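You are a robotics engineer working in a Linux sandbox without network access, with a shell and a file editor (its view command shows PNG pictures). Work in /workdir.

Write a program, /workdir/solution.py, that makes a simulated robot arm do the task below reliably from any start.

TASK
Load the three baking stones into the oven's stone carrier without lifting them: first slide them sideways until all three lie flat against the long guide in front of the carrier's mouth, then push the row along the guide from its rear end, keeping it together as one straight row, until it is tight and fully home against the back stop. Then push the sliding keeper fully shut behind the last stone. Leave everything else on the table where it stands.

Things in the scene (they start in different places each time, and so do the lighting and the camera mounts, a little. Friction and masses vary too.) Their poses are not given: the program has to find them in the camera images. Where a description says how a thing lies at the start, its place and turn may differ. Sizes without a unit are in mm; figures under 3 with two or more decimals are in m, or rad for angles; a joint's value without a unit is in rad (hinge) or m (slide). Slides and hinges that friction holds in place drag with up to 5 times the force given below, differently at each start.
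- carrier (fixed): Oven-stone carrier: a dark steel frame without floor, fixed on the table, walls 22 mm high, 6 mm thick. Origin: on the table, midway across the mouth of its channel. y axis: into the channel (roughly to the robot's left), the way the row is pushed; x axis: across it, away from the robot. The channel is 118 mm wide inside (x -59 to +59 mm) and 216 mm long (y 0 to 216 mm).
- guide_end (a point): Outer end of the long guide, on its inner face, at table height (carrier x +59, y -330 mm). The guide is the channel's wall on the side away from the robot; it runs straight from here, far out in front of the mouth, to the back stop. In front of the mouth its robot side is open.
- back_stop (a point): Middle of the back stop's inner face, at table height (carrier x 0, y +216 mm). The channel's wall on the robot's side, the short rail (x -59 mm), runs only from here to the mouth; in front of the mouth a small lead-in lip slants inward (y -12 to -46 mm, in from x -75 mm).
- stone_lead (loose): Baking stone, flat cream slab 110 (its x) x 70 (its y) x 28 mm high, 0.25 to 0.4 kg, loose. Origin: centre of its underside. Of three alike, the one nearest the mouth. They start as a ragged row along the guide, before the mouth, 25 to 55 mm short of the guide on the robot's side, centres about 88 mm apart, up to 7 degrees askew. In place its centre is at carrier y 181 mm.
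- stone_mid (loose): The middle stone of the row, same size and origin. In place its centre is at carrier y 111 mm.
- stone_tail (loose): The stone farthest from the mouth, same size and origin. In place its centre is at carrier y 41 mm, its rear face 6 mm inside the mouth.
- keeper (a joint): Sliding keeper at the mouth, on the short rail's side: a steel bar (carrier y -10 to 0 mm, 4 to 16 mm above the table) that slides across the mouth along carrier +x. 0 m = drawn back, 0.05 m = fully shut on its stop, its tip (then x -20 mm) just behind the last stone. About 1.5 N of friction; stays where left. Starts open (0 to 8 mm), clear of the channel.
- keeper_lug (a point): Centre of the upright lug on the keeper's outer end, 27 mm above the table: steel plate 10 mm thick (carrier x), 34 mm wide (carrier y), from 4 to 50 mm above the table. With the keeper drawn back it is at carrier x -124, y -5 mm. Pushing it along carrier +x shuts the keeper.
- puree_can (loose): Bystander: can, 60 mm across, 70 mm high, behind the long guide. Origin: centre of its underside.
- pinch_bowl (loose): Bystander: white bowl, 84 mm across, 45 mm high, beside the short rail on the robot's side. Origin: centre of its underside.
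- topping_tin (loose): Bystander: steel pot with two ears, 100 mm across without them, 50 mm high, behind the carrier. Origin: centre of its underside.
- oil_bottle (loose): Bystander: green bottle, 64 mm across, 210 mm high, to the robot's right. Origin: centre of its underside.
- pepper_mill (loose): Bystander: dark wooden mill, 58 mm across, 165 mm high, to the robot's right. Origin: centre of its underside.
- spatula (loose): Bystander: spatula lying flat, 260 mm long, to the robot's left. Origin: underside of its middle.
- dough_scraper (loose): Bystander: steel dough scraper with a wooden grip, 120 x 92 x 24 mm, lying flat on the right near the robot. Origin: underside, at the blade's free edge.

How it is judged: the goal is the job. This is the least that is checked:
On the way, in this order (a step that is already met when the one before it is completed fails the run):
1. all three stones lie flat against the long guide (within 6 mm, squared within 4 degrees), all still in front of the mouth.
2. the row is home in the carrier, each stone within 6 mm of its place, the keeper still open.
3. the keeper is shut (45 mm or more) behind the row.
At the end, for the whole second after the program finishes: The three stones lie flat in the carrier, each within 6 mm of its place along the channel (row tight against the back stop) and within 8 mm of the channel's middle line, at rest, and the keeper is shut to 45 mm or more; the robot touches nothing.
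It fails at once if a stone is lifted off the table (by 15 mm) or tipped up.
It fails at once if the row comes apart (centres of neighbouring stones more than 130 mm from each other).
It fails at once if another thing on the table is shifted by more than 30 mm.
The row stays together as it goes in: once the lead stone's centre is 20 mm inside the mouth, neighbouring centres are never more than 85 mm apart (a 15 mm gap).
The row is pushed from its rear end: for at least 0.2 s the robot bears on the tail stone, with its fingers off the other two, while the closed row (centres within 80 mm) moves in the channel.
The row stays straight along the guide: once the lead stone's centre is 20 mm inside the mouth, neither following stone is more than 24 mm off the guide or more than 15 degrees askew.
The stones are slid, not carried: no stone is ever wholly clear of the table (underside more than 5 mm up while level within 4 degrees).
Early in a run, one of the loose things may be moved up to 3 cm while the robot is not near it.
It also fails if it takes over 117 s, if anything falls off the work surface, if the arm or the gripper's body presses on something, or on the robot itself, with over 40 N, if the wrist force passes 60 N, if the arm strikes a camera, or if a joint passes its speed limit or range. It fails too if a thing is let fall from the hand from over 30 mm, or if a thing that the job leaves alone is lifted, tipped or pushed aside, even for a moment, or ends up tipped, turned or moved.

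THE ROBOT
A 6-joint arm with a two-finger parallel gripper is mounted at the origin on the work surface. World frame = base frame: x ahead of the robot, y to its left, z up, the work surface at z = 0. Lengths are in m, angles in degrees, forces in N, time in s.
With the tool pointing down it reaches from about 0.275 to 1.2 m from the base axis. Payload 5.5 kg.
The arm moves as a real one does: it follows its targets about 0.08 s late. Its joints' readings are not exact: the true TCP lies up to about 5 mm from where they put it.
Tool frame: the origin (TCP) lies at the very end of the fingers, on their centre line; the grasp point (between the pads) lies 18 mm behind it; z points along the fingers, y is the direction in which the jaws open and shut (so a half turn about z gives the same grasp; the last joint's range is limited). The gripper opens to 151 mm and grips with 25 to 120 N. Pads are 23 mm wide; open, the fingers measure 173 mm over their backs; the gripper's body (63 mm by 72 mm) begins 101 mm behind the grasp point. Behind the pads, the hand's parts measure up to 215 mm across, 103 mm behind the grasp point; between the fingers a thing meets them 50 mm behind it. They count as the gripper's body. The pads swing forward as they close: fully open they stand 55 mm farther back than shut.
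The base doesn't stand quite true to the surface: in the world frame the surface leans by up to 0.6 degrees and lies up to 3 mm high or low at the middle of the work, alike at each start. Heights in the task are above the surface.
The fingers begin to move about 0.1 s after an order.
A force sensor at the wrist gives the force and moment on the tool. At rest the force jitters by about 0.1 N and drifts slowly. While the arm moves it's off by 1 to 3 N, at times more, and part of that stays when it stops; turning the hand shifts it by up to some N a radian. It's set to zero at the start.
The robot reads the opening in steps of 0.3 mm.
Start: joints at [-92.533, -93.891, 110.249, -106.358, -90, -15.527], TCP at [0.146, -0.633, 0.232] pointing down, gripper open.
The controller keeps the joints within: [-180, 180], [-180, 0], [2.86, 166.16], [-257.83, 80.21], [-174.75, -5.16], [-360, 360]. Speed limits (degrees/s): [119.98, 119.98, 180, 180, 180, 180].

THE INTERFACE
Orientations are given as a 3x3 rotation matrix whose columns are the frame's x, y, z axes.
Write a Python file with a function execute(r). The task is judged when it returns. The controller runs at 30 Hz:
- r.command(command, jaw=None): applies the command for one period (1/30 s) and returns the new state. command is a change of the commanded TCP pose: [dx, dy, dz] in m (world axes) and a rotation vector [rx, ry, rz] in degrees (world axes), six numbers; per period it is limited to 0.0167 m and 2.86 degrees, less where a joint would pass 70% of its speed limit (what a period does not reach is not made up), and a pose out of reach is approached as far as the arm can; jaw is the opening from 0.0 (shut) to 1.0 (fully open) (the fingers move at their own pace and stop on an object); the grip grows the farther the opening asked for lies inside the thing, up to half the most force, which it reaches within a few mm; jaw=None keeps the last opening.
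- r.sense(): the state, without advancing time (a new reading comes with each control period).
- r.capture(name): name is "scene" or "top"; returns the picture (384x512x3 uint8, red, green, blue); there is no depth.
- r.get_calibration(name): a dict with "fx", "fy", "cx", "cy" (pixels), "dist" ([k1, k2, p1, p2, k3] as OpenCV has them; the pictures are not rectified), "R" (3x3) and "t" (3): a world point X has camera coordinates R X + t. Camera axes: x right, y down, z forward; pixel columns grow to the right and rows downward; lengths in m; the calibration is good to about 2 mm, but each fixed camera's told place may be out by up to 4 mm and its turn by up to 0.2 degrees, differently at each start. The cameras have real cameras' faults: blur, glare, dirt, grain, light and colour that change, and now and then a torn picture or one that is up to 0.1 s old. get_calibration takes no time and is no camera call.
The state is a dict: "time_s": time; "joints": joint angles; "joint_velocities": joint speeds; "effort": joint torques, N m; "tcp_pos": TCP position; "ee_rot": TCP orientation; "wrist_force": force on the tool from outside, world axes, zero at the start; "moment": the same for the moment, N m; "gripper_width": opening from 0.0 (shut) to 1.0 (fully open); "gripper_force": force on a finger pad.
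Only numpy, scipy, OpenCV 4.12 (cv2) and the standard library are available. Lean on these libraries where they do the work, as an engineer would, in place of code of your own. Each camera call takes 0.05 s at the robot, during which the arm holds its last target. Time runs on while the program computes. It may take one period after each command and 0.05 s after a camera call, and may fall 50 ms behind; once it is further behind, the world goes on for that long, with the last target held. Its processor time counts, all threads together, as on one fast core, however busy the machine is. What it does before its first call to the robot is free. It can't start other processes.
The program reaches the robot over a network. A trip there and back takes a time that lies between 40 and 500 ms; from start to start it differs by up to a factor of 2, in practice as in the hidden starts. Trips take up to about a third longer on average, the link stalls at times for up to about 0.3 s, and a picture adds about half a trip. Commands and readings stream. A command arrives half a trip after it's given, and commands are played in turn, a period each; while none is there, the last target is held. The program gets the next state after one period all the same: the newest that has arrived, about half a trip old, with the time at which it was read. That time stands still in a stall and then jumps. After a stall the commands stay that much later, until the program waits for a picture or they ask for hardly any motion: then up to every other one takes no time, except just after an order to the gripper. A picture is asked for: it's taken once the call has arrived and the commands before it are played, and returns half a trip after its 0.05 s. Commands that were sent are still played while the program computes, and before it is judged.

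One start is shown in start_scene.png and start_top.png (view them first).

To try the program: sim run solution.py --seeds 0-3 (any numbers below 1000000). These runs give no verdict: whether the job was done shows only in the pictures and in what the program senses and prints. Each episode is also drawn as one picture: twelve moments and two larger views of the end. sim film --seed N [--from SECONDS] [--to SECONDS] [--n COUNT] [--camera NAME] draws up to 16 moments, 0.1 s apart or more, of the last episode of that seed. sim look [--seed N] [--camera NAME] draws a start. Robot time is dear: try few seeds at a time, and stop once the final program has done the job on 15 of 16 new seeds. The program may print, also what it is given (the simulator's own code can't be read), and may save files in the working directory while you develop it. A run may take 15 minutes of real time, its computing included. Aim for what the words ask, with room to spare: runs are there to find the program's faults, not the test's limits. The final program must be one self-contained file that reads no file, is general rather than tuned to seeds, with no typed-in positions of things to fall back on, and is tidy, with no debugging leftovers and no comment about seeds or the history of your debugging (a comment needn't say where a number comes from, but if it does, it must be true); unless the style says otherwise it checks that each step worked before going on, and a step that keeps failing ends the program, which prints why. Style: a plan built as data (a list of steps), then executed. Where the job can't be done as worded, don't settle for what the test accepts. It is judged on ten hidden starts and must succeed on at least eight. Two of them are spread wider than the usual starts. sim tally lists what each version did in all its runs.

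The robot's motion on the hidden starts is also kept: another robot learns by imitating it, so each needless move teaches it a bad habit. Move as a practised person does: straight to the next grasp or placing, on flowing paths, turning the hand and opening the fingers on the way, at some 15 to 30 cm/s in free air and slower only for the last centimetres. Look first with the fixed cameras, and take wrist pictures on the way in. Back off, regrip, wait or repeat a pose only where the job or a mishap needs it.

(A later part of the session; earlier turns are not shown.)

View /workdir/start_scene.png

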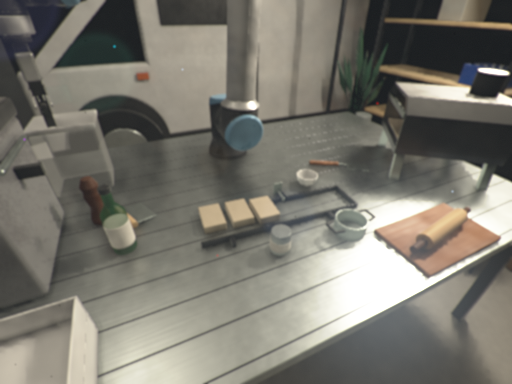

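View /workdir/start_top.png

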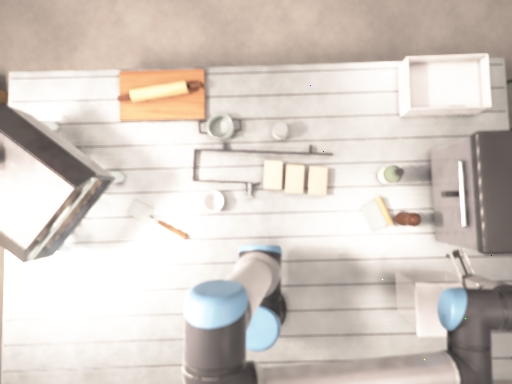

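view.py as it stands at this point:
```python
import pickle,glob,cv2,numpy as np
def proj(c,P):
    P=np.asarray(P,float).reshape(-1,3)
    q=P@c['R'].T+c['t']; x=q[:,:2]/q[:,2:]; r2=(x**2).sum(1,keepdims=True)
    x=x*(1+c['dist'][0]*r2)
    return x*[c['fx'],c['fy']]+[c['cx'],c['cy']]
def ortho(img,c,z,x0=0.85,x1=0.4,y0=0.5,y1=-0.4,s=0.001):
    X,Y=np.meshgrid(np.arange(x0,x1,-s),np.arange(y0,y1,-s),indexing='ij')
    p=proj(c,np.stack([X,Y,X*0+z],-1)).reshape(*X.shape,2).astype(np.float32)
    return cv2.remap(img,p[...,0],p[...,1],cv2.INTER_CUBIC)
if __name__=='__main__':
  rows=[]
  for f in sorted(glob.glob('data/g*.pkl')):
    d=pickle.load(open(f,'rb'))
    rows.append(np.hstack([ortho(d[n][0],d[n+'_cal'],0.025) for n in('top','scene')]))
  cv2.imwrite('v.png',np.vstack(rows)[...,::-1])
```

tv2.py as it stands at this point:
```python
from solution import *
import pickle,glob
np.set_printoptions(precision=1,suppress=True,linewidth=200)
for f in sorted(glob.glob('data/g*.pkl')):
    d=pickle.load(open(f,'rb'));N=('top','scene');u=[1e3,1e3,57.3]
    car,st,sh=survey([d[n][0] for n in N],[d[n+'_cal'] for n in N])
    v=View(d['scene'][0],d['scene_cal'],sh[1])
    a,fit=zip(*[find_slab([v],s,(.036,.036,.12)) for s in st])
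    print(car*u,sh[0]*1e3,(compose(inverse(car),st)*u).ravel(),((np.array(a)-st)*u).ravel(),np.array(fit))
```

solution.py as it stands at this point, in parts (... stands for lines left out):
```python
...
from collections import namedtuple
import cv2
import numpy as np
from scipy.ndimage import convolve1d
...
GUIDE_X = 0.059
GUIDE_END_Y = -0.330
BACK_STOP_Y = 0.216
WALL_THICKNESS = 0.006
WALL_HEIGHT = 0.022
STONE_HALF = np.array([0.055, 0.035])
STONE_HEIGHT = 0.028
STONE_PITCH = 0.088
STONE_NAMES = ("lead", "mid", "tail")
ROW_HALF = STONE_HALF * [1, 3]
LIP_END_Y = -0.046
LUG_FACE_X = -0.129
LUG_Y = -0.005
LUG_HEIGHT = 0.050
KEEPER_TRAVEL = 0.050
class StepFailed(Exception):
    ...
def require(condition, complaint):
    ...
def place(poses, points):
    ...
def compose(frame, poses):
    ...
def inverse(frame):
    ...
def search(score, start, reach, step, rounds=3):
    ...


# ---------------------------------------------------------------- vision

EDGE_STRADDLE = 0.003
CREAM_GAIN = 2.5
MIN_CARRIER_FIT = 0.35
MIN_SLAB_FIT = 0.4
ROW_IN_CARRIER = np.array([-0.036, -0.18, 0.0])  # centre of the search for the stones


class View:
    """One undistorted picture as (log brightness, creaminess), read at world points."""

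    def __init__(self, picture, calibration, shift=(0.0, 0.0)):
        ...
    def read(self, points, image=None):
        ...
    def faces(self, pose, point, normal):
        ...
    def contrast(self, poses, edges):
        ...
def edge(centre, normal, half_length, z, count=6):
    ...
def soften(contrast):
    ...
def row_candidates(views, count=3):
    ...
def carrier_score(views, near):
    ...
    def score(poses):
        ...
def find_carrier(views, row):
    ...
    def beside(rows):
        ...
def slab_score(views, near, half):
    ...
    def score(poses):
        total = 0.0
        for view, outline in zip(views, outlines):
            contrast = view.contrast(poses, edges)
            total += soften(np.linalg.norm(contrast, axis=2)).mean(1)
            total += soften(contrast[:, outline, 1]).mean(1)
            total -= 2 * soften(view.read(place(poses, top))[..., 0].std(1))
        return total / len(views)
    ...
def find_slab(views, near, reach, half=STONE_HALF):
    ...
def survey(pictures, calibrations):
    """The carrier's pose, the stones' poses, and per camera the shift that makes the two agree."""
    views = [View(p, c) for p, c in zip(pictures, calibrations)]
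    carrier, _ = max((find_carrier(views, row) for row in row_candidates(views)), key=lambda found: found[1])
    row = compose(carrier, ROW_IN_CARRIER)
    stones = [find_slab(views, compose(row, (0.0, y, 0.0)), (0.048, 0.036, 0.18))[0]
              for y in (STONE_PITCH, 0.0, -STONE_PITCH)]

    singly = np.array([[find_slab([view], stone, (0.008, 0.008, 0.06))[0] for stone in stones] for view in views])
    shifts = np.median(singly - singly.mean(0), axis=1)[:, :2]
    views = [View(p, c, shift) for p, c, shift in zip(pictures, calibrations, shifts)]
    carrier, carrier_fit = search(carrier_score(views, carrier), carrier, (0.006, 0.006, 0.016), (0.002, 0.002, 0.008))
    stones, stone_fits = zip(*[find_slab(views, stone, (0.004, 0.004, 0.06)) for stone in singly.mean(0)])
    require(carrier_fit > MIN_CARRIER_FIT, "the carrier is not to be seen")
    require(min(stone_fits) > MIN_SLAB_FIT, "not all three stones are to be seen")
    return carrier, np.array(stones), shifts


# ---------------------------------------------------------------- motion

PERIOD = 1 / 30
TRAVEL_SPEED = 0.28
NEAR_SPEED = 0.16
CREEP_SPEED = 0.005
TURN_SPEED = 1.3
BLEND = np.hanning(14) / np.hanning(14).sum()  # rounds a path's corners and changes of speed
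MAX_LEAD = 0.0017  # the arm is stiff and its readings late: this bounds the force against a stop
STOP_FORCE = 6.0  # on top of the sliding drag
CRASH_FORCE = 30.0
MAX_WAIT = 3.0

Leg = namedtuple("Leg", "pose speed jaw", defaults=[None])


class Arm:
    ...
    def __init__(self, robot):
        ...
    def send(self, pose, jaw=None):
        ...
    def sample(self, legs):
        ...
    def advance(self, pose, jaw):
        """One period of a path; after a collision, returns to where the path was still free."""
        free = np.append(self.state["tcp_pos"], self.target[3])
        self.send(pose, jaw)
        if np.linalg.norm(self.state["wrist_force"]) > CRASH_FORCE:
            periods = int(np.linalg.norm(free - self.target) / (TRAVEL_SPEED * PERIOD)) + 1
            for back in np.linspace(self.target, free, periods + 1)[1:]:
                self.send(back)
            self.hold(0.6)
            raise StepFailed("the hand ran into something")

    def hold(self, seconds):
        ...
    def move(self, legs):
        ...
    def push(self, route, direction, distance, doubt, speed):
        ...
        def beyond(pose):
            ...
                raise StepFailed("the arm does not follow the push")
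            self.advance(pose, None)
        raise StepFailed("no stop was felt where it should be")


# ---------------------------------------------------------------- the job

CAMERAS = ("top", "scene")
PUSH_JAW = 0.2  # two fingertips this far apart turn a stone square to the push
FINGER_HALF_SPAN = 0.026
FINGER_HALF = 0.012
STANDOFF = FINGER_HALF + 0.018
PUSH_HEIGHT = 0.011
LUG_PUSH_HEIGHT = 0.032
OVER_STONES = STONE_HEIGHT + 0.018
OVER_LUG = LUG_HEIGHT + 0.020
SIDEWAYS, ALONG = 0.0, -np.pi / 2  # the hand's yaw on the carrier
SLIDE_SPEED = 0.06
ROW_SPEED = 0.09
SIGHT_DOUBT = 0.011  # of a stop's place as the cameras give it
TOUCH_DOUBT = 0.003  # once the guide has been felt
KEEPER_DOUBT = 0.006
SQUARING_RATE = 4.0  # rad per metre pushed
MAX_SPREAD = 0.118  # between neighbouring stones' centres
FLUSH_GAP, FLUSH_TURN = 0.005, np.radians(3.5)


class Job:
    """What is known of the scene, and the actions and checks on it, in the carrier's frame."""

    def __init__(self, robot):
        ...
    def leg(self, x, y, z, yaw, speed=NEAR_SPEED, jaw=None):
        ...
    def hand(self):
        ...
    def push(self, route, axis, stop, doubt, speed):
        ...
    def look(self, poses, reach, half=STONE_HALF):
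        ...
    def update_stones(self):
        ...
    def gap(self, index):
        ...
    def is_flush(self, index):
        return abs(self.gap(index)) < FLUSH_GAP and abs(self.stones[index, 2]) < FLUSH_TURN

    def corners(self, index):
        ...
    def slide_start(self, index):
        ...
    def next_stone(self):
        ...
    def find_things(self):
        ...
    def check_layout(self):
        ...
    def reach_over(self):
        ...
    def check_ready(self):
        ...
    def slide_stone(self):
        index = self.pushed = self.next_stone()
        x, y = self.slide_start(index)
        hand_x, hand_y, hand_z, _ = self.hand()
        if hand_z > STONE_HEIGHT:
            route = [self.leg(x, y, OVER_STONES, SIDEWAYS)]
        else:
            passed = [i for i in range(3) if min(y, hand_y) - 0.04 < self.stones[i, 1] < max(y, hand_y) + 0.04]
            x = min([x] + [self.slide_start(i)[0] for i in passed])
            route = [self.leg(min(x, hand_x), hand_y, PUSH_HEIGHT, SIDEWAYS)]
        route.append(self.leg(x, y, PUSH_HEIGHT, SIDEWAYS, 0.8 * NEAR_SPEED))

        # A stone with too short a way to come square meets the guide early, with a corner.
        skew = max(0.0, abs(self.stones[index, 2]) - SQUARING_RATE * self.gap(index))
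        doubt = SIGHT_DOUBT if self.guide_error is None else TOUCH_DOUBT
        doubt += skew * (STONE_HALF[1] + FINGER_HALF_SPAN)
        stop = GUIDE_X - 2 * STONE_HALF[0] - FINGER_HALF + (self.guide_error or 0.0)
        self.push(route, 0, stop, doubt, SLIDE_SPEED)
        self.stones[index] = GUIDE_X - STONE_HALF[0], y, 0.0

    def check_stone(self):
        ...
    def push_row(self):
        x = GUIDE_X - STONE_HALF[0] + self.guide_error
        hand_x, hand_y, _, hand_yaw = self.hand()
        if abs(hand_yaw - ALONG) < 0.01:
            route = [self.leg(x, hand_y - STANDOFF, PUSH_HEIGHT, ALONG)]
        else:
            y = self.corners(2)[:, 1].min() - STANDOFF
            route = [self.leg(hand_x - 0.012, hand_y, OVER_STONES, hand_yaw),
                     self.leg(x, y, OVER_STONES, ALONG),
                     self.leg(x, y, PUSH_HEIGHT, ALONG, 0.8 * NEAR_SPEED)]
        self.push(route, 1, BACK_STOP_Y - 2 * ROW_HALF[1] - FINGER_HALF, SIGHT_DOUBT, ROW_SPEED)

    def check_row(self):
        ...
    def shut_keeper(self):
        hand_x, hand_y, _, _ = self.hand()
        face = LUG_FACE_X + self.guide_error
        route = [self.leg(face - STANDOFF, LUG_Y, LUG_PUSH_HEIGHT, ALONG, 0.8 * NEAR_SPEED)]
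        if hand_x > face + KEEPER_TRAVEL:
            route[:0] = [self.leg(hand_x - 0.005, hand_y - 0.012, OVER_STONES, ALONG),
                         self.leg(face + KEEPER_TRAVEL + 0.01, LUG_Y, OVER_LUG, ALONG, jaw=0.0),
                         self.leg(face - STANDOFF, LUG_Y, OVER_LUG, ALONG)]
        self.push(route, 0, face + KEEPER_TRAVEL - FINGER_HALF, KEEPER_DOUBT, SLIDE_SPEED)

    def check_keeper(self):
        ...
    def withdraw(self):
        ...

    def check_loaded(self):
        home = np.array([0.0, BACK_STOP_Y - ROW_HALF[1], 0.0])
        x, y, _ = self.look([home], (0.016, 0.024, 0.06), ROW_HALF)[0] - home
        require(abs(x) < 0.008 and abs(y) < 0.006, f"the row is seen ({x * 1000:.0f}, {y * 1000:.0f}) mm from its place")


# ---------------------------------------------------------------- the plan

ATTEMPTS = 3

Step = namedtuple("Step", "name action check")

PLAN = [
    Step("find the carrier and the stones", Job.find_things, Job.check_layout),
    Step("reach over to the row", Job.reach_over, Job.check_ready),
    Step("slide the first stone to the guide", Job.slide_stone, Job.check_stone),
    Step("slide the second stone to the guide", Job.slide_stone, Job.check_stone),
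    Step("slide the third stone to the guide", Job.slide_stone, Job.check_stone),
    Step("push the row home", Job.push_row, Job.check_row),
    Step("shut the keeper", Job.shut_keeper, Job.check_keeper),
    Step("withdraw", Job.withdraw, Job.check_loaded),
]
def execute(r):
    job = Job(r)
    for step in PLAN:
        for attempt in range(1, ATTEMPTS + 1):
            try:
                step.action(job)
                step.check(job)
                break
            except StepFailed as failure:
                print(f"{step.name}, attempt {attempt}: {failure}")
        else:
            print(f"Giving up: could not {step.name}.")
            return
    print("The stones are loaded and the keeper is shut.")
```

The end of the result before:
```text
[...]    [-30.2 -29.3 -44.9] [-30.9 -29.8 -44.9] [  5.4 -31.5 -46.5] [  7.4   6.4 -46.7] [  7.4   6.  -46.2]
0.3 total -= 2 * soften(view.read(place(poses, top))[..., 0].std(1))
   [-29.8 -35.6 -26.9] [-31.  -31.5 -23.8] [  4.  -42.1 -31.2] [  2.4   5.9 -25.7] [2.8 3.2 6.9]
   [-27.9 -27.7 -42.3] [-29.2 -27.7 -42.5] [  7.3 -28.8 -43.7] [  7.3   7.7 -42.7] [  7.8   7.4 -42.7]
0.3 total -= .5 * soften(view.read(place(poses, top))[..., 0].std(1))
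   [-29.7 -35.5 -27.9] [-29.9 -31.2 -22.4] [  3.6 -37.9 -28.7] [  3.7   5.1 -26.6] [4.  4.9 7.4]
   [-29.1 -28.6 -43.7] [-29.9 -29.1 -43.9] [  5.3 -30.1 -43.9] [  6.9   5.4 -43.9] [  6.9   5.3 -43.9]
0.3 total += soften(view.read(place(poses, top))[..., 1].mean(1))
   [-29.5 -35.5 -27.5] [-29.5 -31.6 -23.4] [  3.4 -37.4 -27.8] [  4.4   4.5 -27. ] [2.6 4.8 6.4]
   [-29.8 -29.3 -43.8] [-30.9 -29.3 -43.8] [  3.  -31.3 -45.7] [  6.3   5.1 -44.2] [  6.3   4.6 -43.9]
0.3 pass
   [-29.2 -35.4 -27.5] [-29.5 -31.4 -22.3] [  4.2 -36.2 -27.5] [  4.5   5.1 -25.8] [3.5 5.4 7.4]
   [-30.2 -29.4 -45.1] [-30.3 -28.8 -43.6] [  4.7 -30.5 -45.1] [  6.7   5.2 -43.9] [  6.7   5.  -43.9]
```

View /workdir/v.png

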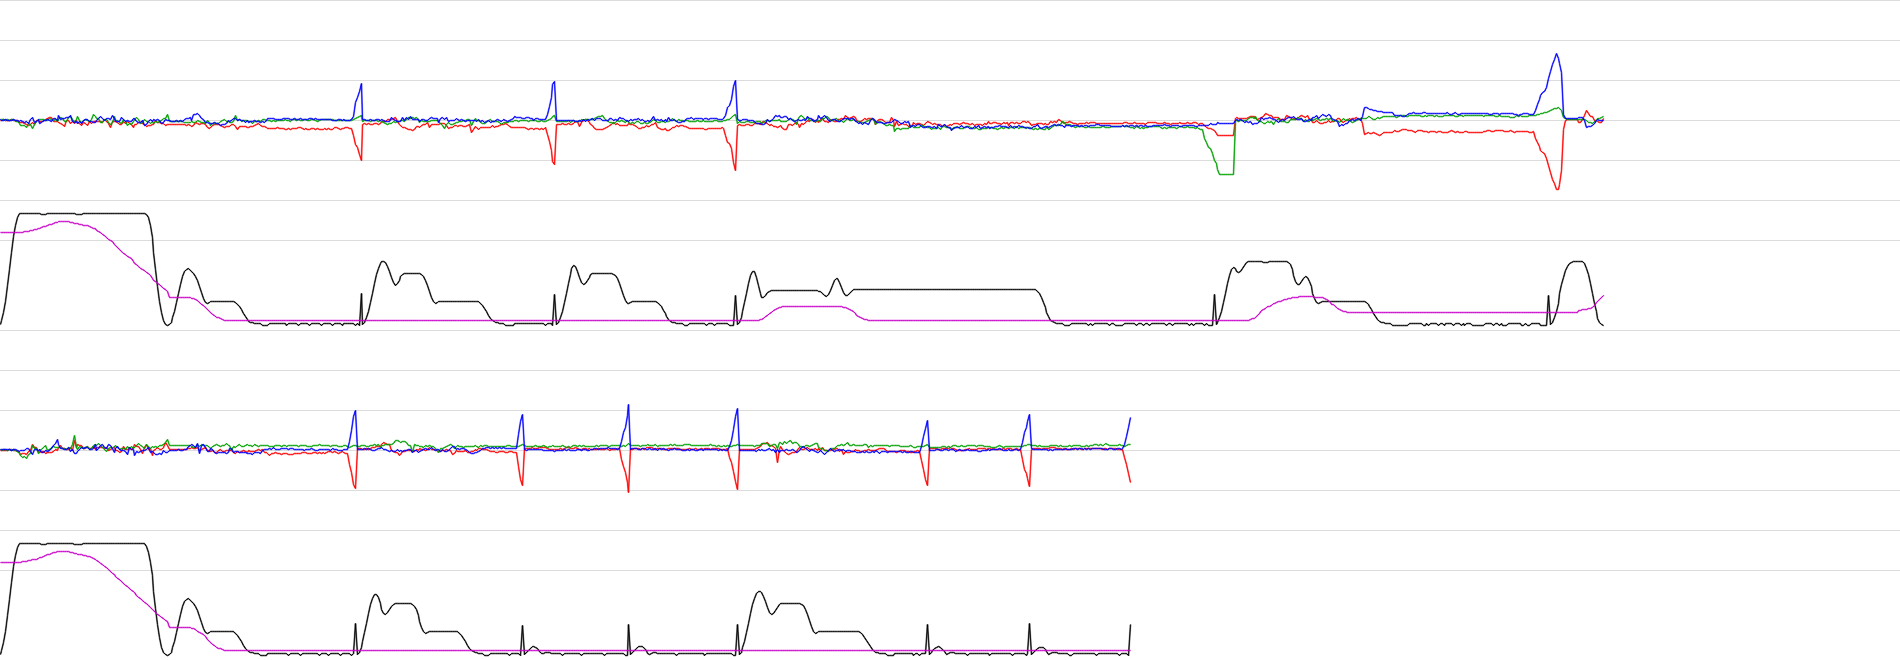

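```bash
cd /workdir; python3 - <<'E'
s=open('solution.py').read()
s=s.replace("total += soften(np.linalg.norm(contrast, axis=2)).mean(1)","total += np.average(soften(np.linalg.norm(contrast, axis=2)), 1, np.where(outline, 1.0, 0.3))")
s=s.replace("total -= 2 * soften(","total -= 0.5 * soften(")
s=s.replace("return abs(self.gap(index)) < FLUSH_GAP and","return self.gap(index) < FLUSH_GAP and")
s=s.replace("FLUSH_GAP, FLUSH_TURN = 0.005, np.radians(3.5)","FLUSH_GAP, FLUSH_TURN = 0.006, np.radians(4.0)")
s=s.replace("CRASH_FORCE = 30.0","CRASH_FORCE = 42.0").replace("TURN_SPEED = 1.3","TURN_SPEED = 1.45")
open('solution.py','w').write(s)
s=open('tv2.py').read()
s=s.replace("find_slab([v],s,","find_slab([v],s+np.random.uniform(-1,1,3)*[.03,.03,.1],")
open('tv2.py','w').write(s)
E
python3 tv2.py; cat solution.py devtail.py > dev.py;  sim run dev.py --seeds 1-5
```

```text
[559.9  -1.7   1.8] [-1.8  0.2] [ -46.2  -91.2   -4.4  -31.4 -181.7   -0.1  -37.9 -268.     5. ] [-0.2 -1.  -0.6  0.5 -0.5 -0.6 -0.2  0.6  0.5] [2.  2.1 2.2]
[626.8  42.6  -7.1] [-2.8  0.9] [ -37.   -92.2    3.7  -39.1 -178.8   -2.5  -35.9 -266.     4.9] [ 0.3  0.9  0.  -0.2  0.1 -0.  -0.3 -0.   0.5] [2.3 2.3 2.5]
[564.4  43.5  -7.3] [-0.6  0.7] [ -37.8  -88.5    1.6  -32.8 -178.7   -1.9  -29.4 -265.3   -2.1] [-0.1  1.2 -0.5 -0.1  0.1 -0.1 -0.  -0.3  0.5] [2.1 2.1 2.4]
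[565.   50.9   9.8] [-1.7  4. ] [ -42.5  -91.8   -6.6  -23.4 -179.6   -0.1  -26.6 -266.6   -4.5] [ 0.5  0.  -0.4 -0.1  0.1  0.3  0.3 -0.   0.3] [1.9 1.8 1.9]
[597.2  70.5   5.5] [2.7 3. ] [ -36.5  -92.2   -2.   -32.5 -178.2    0.3  -39.4 -265.8    2.2] [-0.7  1.  -0.6  0.2  0.4  0.4 -0.1 -0.3  0.1] [2.3 1.9 2.2]
[570.6  19.3  -8.2] [ 3.9 -0.2] [ -33.4  -91.5   -6.7  -41.8 -179.3   -5.5  -37.9 -267.2    0.8] [-0.7  0.5 -0.  -0.2  0.1  0.3  0.9  0.   0.5] [2.3 2.5 2.5]
[555.9  62.4   5.3] [-3.1  3.5] [ -29.1  -92.5   -1.1  -28.6 -182.5   -6.3  -43.7 -269.9   -0.3] [-1.   1.  -1.1 -0.7 -0.   0.3 -0.7  0.7 -0.5] [2.1 2.1 2.3]
[559.7  47.  -10.3] [1.7 0.1] [ -29.7  -90.4    2.3  -35.5 -180.3   -6.1  -27.9 -271.    -4. ] [ 0.2  0.7 -0.7  0.3 -0.4 -0.2  1.6 -0.5 -0. ] [1.9 2.1 2.2]
[585.5  33.2  -2.4] [-0.2  2.3] [ -23.7  -90.5    0.1  -41.4 -177.8    2.4  -35.9 -267.4   -6.2] [-1.3  1.2  0.5 -0.5  0.2 -1.2  0.7 -0.2 -0.4] [2.4 2.  2.4]
[597.9  23.4  -8.9] [ 3.  -1.8] [ -40.6  -92.4    4.4  -41.3 -179.     1.   -34.9 -267.1   -1.5] [ 0.1  0.5 -1.2 -1.  -0.3  0.2 -0.1 -0.5 -0.9] [2.1 2.1 2.4]
[586.6  58.3  -8.7] [0.1 1.4] [ -33.7  -91.1   -4.6  -27.9 -179.3   -0.7  -38.2 -265.2   -2.2] [ 0.2  0.8 -0.5  0.3  0.3  0.6 -0.2  0.1  0.3] [2.  2.2 2.3]
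[572.1  50.3  -2.6] [0.6 1.6] [ -25.6  -91.1   -4.   -33.8 -180.4    4.6  -49.7 -265.8    3.2] [ 0.4  0.4 -0.5  0.3 -0.2 -0.  -1.2  0.1 -0.5] [1.6 1.7 2. ]
[595.1  55.    1.2] [-2.9  1. ] [ -31.2  -94.8   -6.7  -34.  -182.6   -3.7  -46.2 -269.7   -0.3] [ 0.1 -0.4  1.5 -0.4  0.3  0.   0.3 -0.1  0.4] [2.  2.1 2.3]
[564.7  35.6   0.8] [3.  2.2] [ -47.1  -89.3    0.8  -35.2 -178.6   -2.5  -36.8 -265.6    1.7] [-1.6  1.6 -0.9 -0.1  0.1 -0.   0.3  0.1  0.6] [2.2 1.8 2.1]
seed 1: ran (31.61 s, 0.17 s of it while the program computed)
  peaks (forces smoothed over 0.04 s; joint_speed as a share of its limit): {'wrist_N': 34.29, 'joint_speed': 0.47}
  printed:
      0.8 find the carrier over   0.0 peak  0.0 -29.1 -92.5 -1.1 -28.6 -182.5 -6.3 -43.7 -269.9 -0.3
      4.2 reach over to th over   0.0 peak  4.4 -30.2 -91.6 -2.1 -28.8 -181.9 -6.8 -43.9 -270.2 -0.6
      8.0 slide the first  over  -4.1 peak 18.0 5.8 -91.2 1.1 -28.9 -182.6 -6.3 -43.9 -270.2 -0.6
     11.4 slide the second over  -0.6 peak 17.1 7.0 -90.6 -0.5 5.3 -175.2 0.3 -43.9 -270.2 -0.6
     15.1 slide the third  over  -0.6 peak 11.5 6.5 -91.1 -0.3 5.6 -174.9 -0.1 6.0 -269.0 0.6
     23.1 push the row hom over  -2.1 peak 10.3 
     28.9 shut the keeper  over   4.0 peak 15.5 
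     30.2 withdraw         over   4.0 peak 24.3 
    The stones are loaded and the keeper is shut.
seed 2: ran (33.12 s, 0.18 s of it while the program computed)
  peaks (forces smoothed over 0.04 s; joint_speed as a share of its limit): {'wrist_N': 29.05, 'joint_speed': 0.46}
  printed:
      0.8 find the carrier over   0.0 peak  0.0 -33.4 -91.5 -6.7 -41.8 -179.3 -5.5 -37.9 -267.2 0.8
      4.1 reach over to th over   0.0 peak  4.8 -34.0 -91.0 -7.1 -41.3 -179.6 -5.1 -36.3 -267.2 1.7
      8.2 slide the first  over  -3.1 peak 16.5 4.3 -84.6 -0.2 -42.6 -179.4 -5.1 -36.3 -267.2 1.7
     12.0 slide the second over  -0.5 peak 14.8 2.8 -85.1 -1.2 4.0 -174.5 0.0 -36.3 -267.2 1.7
     15.5 slide the third  over  -0.4 peak 14.5 2.8 -85.1 -1.2 4.0 -174.5 0.0 4.8 -268.9 0.1
     23.8 push the row hom over  -1.0 peak  9.4 
     30.2 shut the keeper  over   3.5 peak 19.2 
     31.7 withdraw         over   3.5 peak 26.8 
    The stones are loaded and the keeper is shut.
seed 3: ran (33.9 s, 0.31 s of it while the program computed)
  peaks (forces smoothed over 0.04 s; joint_speed as a share of its limit): {'wrist_N': 31.79, 'joint_speed': 0.47}
  printed:
      1.0 find the carrier over   0.0 peak  0.0 -46.2 -91.2 -4.4 -31.4 -181.7 -0.1 -37.9 -268.0 5.0
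      4.2 reach over to th over   0.0 peak  3.4 -46.4 -90.8 -5.9 -31.3 -182.1 -0.9 -38.5 -267.8 5.3
      8.3 slide the first  over  -5.5 peak 15.7 2.7 -87.0 -0.8 -28.0 -181.8 1.0 -34.8 -267.4 5.7
     11.9 slide the second over  -0.3 peak 12.1 2.7 -87.0 -0.8 2.8 -181.5 -0.2 -35.0 -267.2 5.5
     15.6 slide the third  over  -0.2 peak 12.2 2.7 -87.0 -0.8 2.4 -181.0 0.7 4.3 -273.1 -0.2
     25.0 push the row hom over   1.8 peak 10.7 
     31.1 shut the keeper  over   2.9 peak 15.9 
     32.5 withdraw         over   2.9 peak 24.4 
    The stones are loaded and the keeper is shut.
seed 4: ran (32.44 s, 0.22 s of it while the program computed)
  peaks (forces smoothed over 0.04 s; joint_speed as a share of its limit): {'wrist_N': 30.98, 'joint_speed': 0.45}
  printed:
      0.8 find the carrier over   0.0 peak  0.0 -33.7 -91.1 -4.6 -27.9 -179.3 -0.7 -38.2 -265.2 -2.2
      4.3 reach over to th over   0.0 peak  2.6 -33.1 -90.2 -4.9 -26.4 -179.2 -0.5 -36.6 -265.3 -1.7
      8.6 slide the first  over  -0.7 peak 14.0 3.7 -84.8 -2.1 -26.3 -178.0 0.8 -38.0 -265.0 -1.6
     11.9 slide the second over  -0.2 peak 12.1 3.9 -86.4 -1.0 5.3 -177.6 0.2 -37.5 -265.3 -1.6
     15.6 slide the third  over  -0.0 peak 14.9 3.7 -84.8 -2.3 4.1 -177.6 -0.1 4.9 -263.8 0.3
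     24.0 push the row hom over   0.6 peak 10.0 
     29.7 shut the keeper  over   2.7 peak 17.1 
     31.0 withdraw         over   2.7 peak 27.3 
    The stones are loaded and the keeper is shut.
seed 5: ran (34.54 s, 0.14 s of it while the program computed)
  peaks (forces smoothed over 0.04 s; joint_speed as a share of its limit): {'wrist_N': 27.3, 'joint_speed': 0.46}
  printed:
      0.8 find the carrier over   0.0 peak  0.0 -23.7 -90.5 0.1 -41.4 -177.8 2.4 -35.9 -267.4 -6.2
      4.3 reach over to th over   0.0 peak  4.0 -24.4 -89.1 -0.3 -41.5 -177.6 2.3 -36.1 -267.1 -6.2
      8.6 slide the first  over  -2.7 peak 12.1 2.8 -89.2 -2.4 -39.7 -177.5 2.0 -36.8 -267.4 -5.7
     12.2 slide the second over  -0.7 peak 12.4 3.5 -89.6 -1.9 5.5 -180.1 0.3 -34.5 -267.9 -6.5
     15.9 slide the third  over  -0.5 peak 13.9 5.0 -89.9 -1.5 4.6 -179.5 0.4 5.6 -262.3 -0.6
     24.9 push the row hom over   1.4 peak  9.9 
     31.2 shut the keeper  over   4.1 peak 15.8 
     32.7 withdraw         over   4.1 peak 25.0 
    withdraw, attempt 1: the row is seen (2, 6) mm from its place
     33.1 withdraw         over   4.1 peak  0.0 
    The stones are loaded and the keeper is shut.
seed 1 drawn, picture: /workdir/pics/film_24_1.png
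seed 2 drawn, picture: /workdir/pics/film_24_2.png
seed 3 drawn, picture: /workdir/pics/film_24_3.png
seed 4 drawn, picture: /workdir/pics/film_24_4.png
seed 5 drawn, picture: /workdir/pics/film_24_5.png
5 run
```

```bash
cd /workdir; cat > tk.py <<'E'
from solution import *
from view import ortho
import pickle,glob
np.set_printoptions(precision=1,suppress=True,linewidth=200)
rows=[]
for f in sorted(glob.glob('data/r_*')):
    D=pickle.load(open(f,'rb'));L=np.array(D['log']);car,sh=D['job']
    tgt=L[0,7:10]+np.cumsum(L[:,1:4],0)
    rot=np.array([0,0,-car[2]]);F=place(rot,L[:,10:13]);P=place(inverse(car),L[:,7:10]);T=place(inverse(car),tgt)
    i=np.argmin(F[:,1]); sl=(abs(P[:,0])<.02)&(P[:,1]>-.15)&(P[:,1]<-.03)&(P[:,2]<.02)
    kp=(P[:,0]>-.125)&(P[:,0]<-.1)&(abs(P[:,1]+.005)<.003)&(abs(P[:,2]-.032)<.001)
    print(f,'ypeak',F[i],'defl',(T[i-12:i,1].max()-P[i,1])*1e3,'rowdrag',np.median(F[sl],0),'keeper',np.median(F[kp],0))
    S=[p for n,p in D['pics'] if n=='scene']
    v=View(S[-1],D['cal']['scene'],sh); home=np.array([0,.111,0]); a,fit=find_slab([v],compose(car,home),(.016,.024,.06),ROW_HALF)
    print('   final',(compose(inverse(car),a)-home)*[1e3,1e3,57],fit)
    g=[cv2.cvtColor(p,cv2.COLOR_RGB2GRAY).astype(np.float32) for p in S]
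    worst=[max(np.abs(np.subtract(cv2.phaseCorrelate(g[0][y:y+48,320:512],b[y:y+48,320:512],cv2.createHanningWindow((192,48),cv2.CV_32F))[0],0)).max() for y in range(0,337,48)) for b in g[1:]]
    print('   band shift',np.array(worst))
    rows.append(cv2.resize(S[-1][150:260,235:385],None,fx=4,fy=4,interpolation=cv2.INTER_CUBIC))
rows=rows[:9]
while len(rows)%3: rows.append(rows[0]*0)
cv2.imwrite('v.png',np.vstack([np.hstack(rows[i:i+3]) for i in range(0,len(rows),3)])[...,::-1])
E
python3 tk.py; sim film --seed 4 --from 24 --to 30 --n 12 --camera scene
```

View /workdir/v.png

```text
data/r_100989.pkl ypeak [ -3.1 -15.1  -1.6] defl 1.4519498394186745 rowdrag [ 0.  -2.1 -1.4] keeper [-1.7 -2.  -0.1]
   final [ 4.6  1.4 -1. ] 1.8734330901732807
   band shift [0.1 0.2 0.4 0.4 0.5]
data/r_58230.pkl ypeak [ -1.3 -15.3  -1.2] defl 1.3257301544394966 rowdrag [-0.  -1.8 -1.5] keeper [-6.7 -2.5  4.4]
   final [0.7 4.7 0. ] 1.8115447771090727
   band shift [ 0.1  0.5  0.6 23.3  0.5]
data/r_79318.pkl ypeak [  1.8 -14.2  -3. ] defl 1.2686832985801741 rowdrag [-0.1 -2.2 -2. ] keeper [-5.8 -0.6  4. ]
   final [ 2.2  6.  -0.5] 1.7789733111858368
   band shift [0.5 0.5 0.4 0.5 0.4]
data/r_89391.pkl ypeak [ -2.6 -15.5  -1.6] defl 1.3601958460885306 rowdrag [ 0.4 -2.4 -1.8] keeper [-2.4 -2.4  0.1]
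   final [ 2.1  5.3 -0.4] 2.0639716650430975
   band shift [ 1.1 20.1  3.4 15.1 18.4  8.5]
data/r_89743.pkl ypeak [ -1.5 -14.1  -0.9] defl 1.3470175109472002 rowdrag [-0.4 -2.2 -1.7] keeper [-3.1  0.4  1.7]
   final [ 1.   4.4 -0.7] 1.4575401601883082
   band shift [ 5.2  7.6 18.3 25.4 18.4]
data/r_93435.pkl ypeak [ -0.8 -14.9  -2.5] defl 1.366015578955989 rowdrag [-0.  -2.9 -1.7] keeper [-3.8 -3.2  0.4]
   final [ 2.4  1.9 -0.5] 1.7746289062958496
   band shift [ 0.2  0.4  0.3 13.6  0.4]
picture: /workdir/pics/part_1_4.png
```

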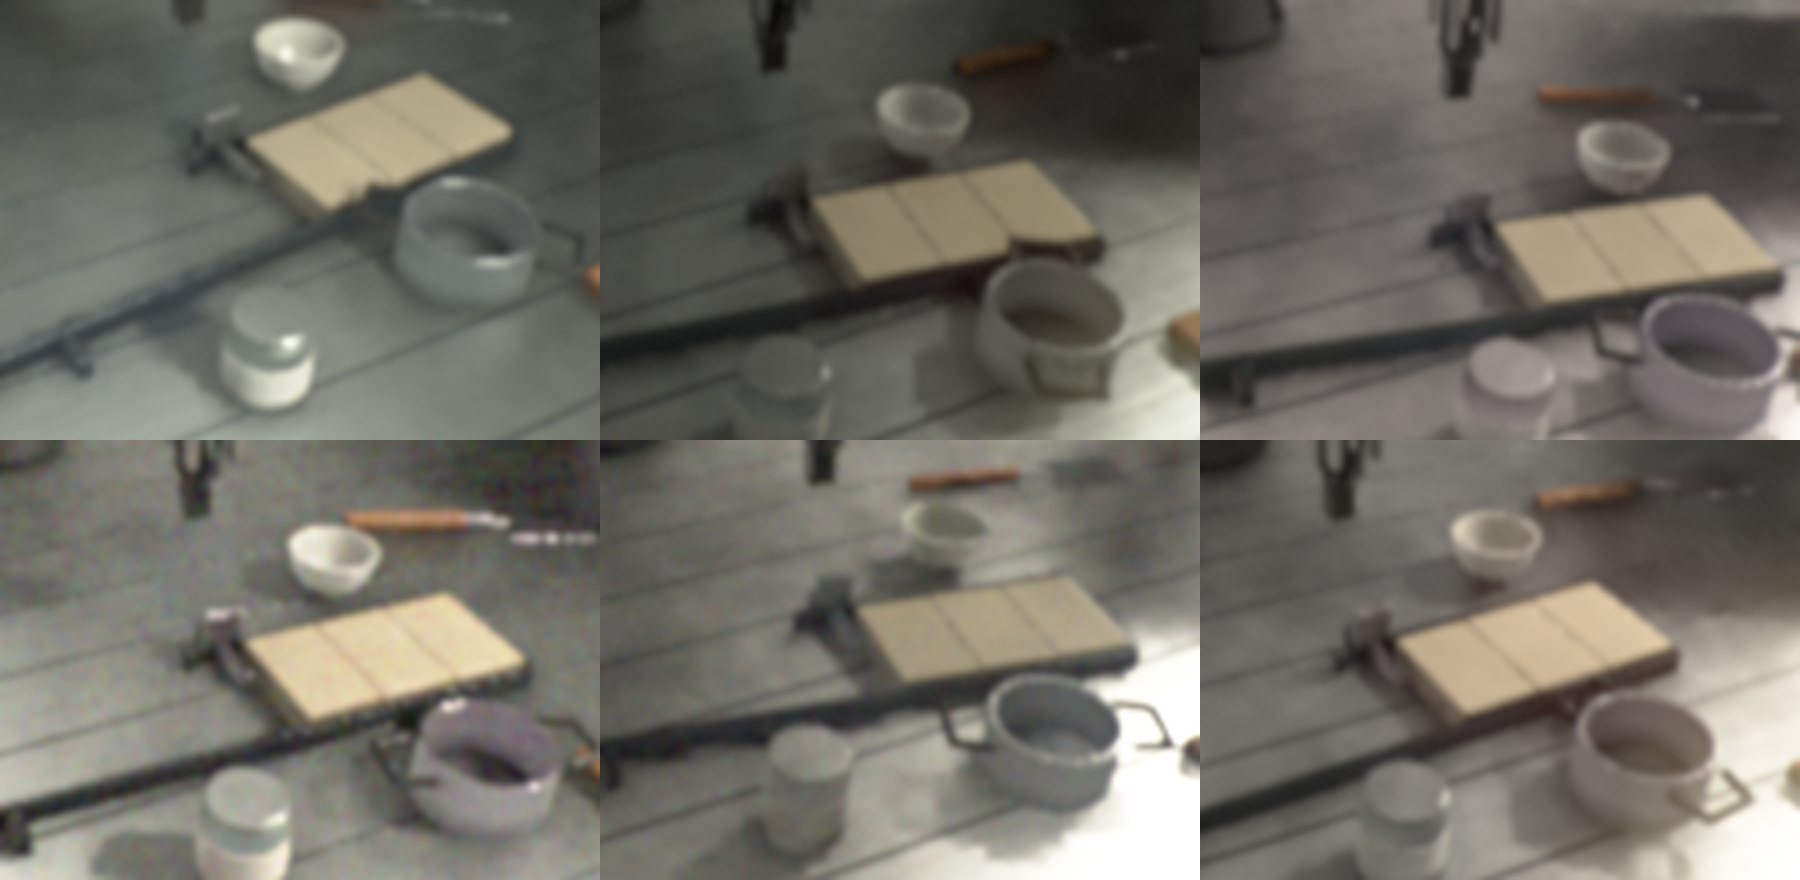

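```bash
cd /workdir; python3 - <<'E'
import pickle,numpy as np,cv2,glob
ims=[]
for f,i in(('58230',4),('93435',4),('89391',2),('89743',4)):
    S=[p for n,p in pickle.load(open('data/r_%s.pkl'%f,'rb'))['pics'] if n=='scene']
    ims.append(np.vstack([S[i],np.clip(128+2*(S[i].astype(int)-S[0]),0,255).astype(np.uint8)]))
cv2.imwrite('v.png',np.hstack(ims)[...,::-1])
# row-to-row discontinuity
for f in glob.glob('data/r_*'):
    o=[]
    for n,p in pickle.load(open(f,'rb'))['pics']:
        d=np.abs(np.diff(p.astype(float).mean(2),axis=0)).mean(1); e=d[1:-1]/np.maximum(d[:-2],d[2:]); o.append('%.2f@%d'%(e.max(),e.argmax()))
    print(f,o)
E
```

View /workdir/v.png

```text
data/r_93435.pkl ['1.42@160', '1.21@61', '1.17@61', '1.19@61', '1.12@43', '1.12@142', '1.21@61']
data/r_58230.pkl ['2.14@92', '1.12@6', '1.13@11', '1.14@279', '1.16@11', '1.15@36', '1.21@43']
data/r_79318.pkl ['1.26@190', '1.12@34', '1.19@7', '1.14@34', '1.15@34', '1.14@34', '1.23@56']
data/r_89743.pkl ['1.81@311', '1.22@139', '1.18@40', '1.20@85', '1.29@28', '1.18@33', '1.34@37']
data/r_100989.pkl ['1.35@341', '1.15@0', '1.20@0', '1.21@75', '1.17@0', '1.15@0', '1.15@33']
data/r_89391.pkl ['2.17@95', '1.29@38', '1.58@42', '1.28@56', '1.30@34', '1.58@50', '1.30@1', '1.26@31']
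```

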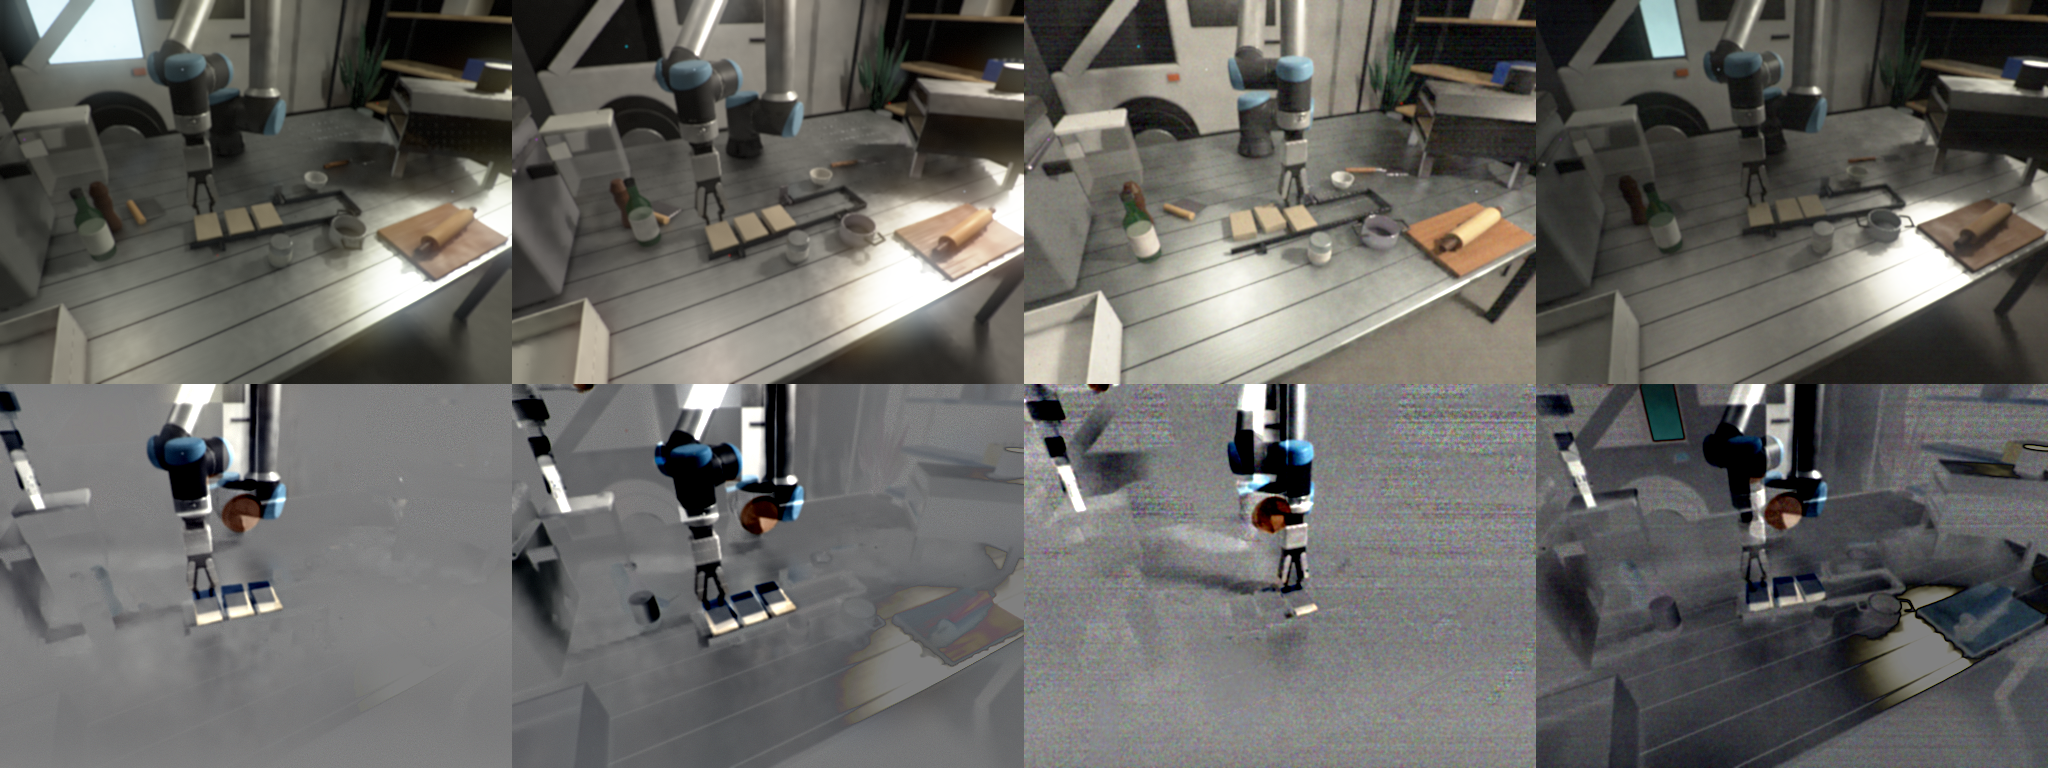

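```bash
cd /workdir; python3 - <<'E'
s=open('solution.py').read()
def R(a,b):
    global s
    assert a in s,a
    s=s.replace(a,b)
R("(0.048, 0.036, 0.18)","(0.048, 0.036, 0.24)")
R("find_slab([view], stone, (0.008, 0.008, 0.06))[0] for stone in stones] for view in views])\n    shifts = np.median(singly - singly.mean(0), axis=1)[:, :2]\n",
"""find_slab([view], stone, (0.016, 0.016, 0.06))[0] for stone in stones] for view in views])
    offsets = (singly - singly.mean(0))[..., :2]
    shifts = np.median(offsets, axis=1)
    require(np.abs(shifts).max() < MAX_CAMERA_SHIFT and np.abs(offsets - shifts[:, None]).max() < 0.004,
            "the two cameras disagree about the stones")
""")
R("MIN_SLAB_FIT = 0.4\n","MIN_SLAB_FIT = 0.6\nMAX_CAMERA_SHIFT = 0.009\n")
R("FINGER_HALF = 0.012\nSTANDOFF = FINGER_HALF + 0.018","FINGER_HALF_WIDTH = 0.0135\nFINGER_THICKNESS = 0.011\nSTANDOFF = 0.030")
R("2 * STONE_HALF[0] - FINGER_HALF ","2 * STONE_HALF[0] - FINGER_HALF_WIDTH ")
R("ROW_HALF[1] - FINGER_HALF,","ROW_HALF[1] - FINGER_HALF_WIDTH,")
R("KEEPER_TRAVEL - FINGER_HALF,","KEEPER_TRAVEL - FINGER_THICKNESS,")
R("SIGHT_DOUBT = 0.011","SIGHT_DOUBT = 0.009");R("KEEPER_DOUBT = 0.006","KEEPER_DOUBT = 0.005");R("TOUCH_DOUBT = 0.003","TOUCH_DOUBT = 0.0025")
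R('''        require(abs(x) < 0.008 and abs(y) < 0.006, f"the row is seen ({x * 1000:.0f}, {y * 1000:.0f}) mm from its place")''',
'''        require(abs(x) < 0.008 and y > -0.006, f"the row is seen ({x * 1000:.0f}, {y * 1000:.0f}) mm from its place")''')
R('''attempt {attempt}: {failure}")
''','''attempt {attempt}: {failure}")
                job.arm.hold(SETTLE_TIME)
''')
R("            self.hold(0.6)\n","")
R("ATTEMPTS = 3\n\nStep","Step")
R('CAMERAS = ("top", "scene")\n','CAMERAS = ("top", "scene")\nATTEMPTS = 3\n')
R("# ---------------------------------------------------------------- the plan\n\n","# ---------------------------------------------------------------- the plan\n\nSETTLE_TIME = 0.5  # lets the late readings catch up before a step is tried again\n\n")
R("STONE_PITCH = 0.088","STONE_PITCH = 0.088")
open('solution.py','w').write(s)
E
cat > tv5.py <<'E'
from solution import *
import pickle,glob
np.set_printoptions(precision=1,suppress=True,linewidth=200)
rng=np.random.default_rng(0)
def tear(p,k): q=p.copy(); q[60:]=np.roll(q[60:],k,1); return q
def gain(p,g): return np.clip(p*g,0,255).astype(np.uint8)
def noisy(p): return np.clip(p*.5+rng.normal(0,5,p.shape),0,255).astype(np.uint8)
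for f in sorted(glob.glob('data/g*.pkl')):
    d=pickle.load(open(f,'rb'));cal=[d['top_cal'],d['scene_cal']];T,S=d['top'][0],d['scene'][0]
    c0,s0,_=survey([T,S],cal);o=[]
    for P in ([tear(T,4),S],[tear(T,8),S],[T,tear(S,-15)],[gain(T,1.4),S],[T,gain(S,1.5)],[noisy(T),noisy(S)]):
        try:
            c,s,_=survey(P,cal);o.append('%4.1f/%.1f'%(np.abs(c-c0)[:2].max()*1e3,abs(c-c0)[2]*57))
        except StepFailed as e:o.append(str(e)[4:12])
    print(f,o)
E
python3 tv5.py
```

```text
data/g0_93435.pkl [' 8.3/0.0', 'two came', 'two came', ' 0.4/0.0', ' 0.4/0.0', ' 0.7/0.1']
data/g10_40020.pkl [' 7.6/0.0', 'two came', 'two came', ' 0.3/0.0', ' 1.7/0.1', ' 0.7/0.0']
data/g11_67882.pkl [' 8.4/0.0', 'two came', 'two came', 'two came', ' 0.7/0.1', ' 0.8/0.1']
data/g12_75032.pkl [' 8.2/0.0', 'two came', 'two came', ' 1.1/0.1', 'two came', ' 0.4/0.0']
data/g13_61667.pkl [' 8.1/0.0', 'two came', 'two came', ' 0.3/0.0', 'two came', ' 0.7/0.1']
data/g1_58230.pkl [' 7.8/0.1', 'two came', 'two came', ' 0.1/0.0', ' 0.2/0.1', ' 0.8/0.1']
data/g2_100989.pkl [' 7.6/0.0', 'two came', 'two came', ' 0.0/0.0', 'two came', ' 0.4/0.2']
data/g3_89743.pkl [' 8.4/0.0', 'two came', 'two came', ' 0.2/0.0', ' 0.2/0.0', 'two came']
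data/g4_89391.pkl [' 7.9/0.0', 'two came', 'two came', ' 0.4/0.1', ' 1.0/0.2', ' 0.7/0.1']
data/g5_78979.pkl ['two came', 'two came', 'two came', ' 0.1/0.0', ' 0.2/0.1', ' 1.0/0.0']
data/g6_79318.pkl [' 7.7/0.0', 'two came', 'two came', ' 0.1/0.0', ' 0.1/0.0', ' 2.2/0.1']
data/g7_102679.pkl [' 7.8/0.0', 'two came', 'two came', ' 0.3/0.0', ' 0.6/0.0', ' 1.8/0.1']
data/g8_89631.pkl [' 8.1/0.0', 'two came', 'two came', ' 0.1/0.0', ' 0.7/0.0', ' 1.0/0.1']
data/g9_79822.pkl [' 8.1/0.0', 'two came', 'two came', ' 0.2/0.0', ' 0.4/0.1', ' 0.9/0.1']
```

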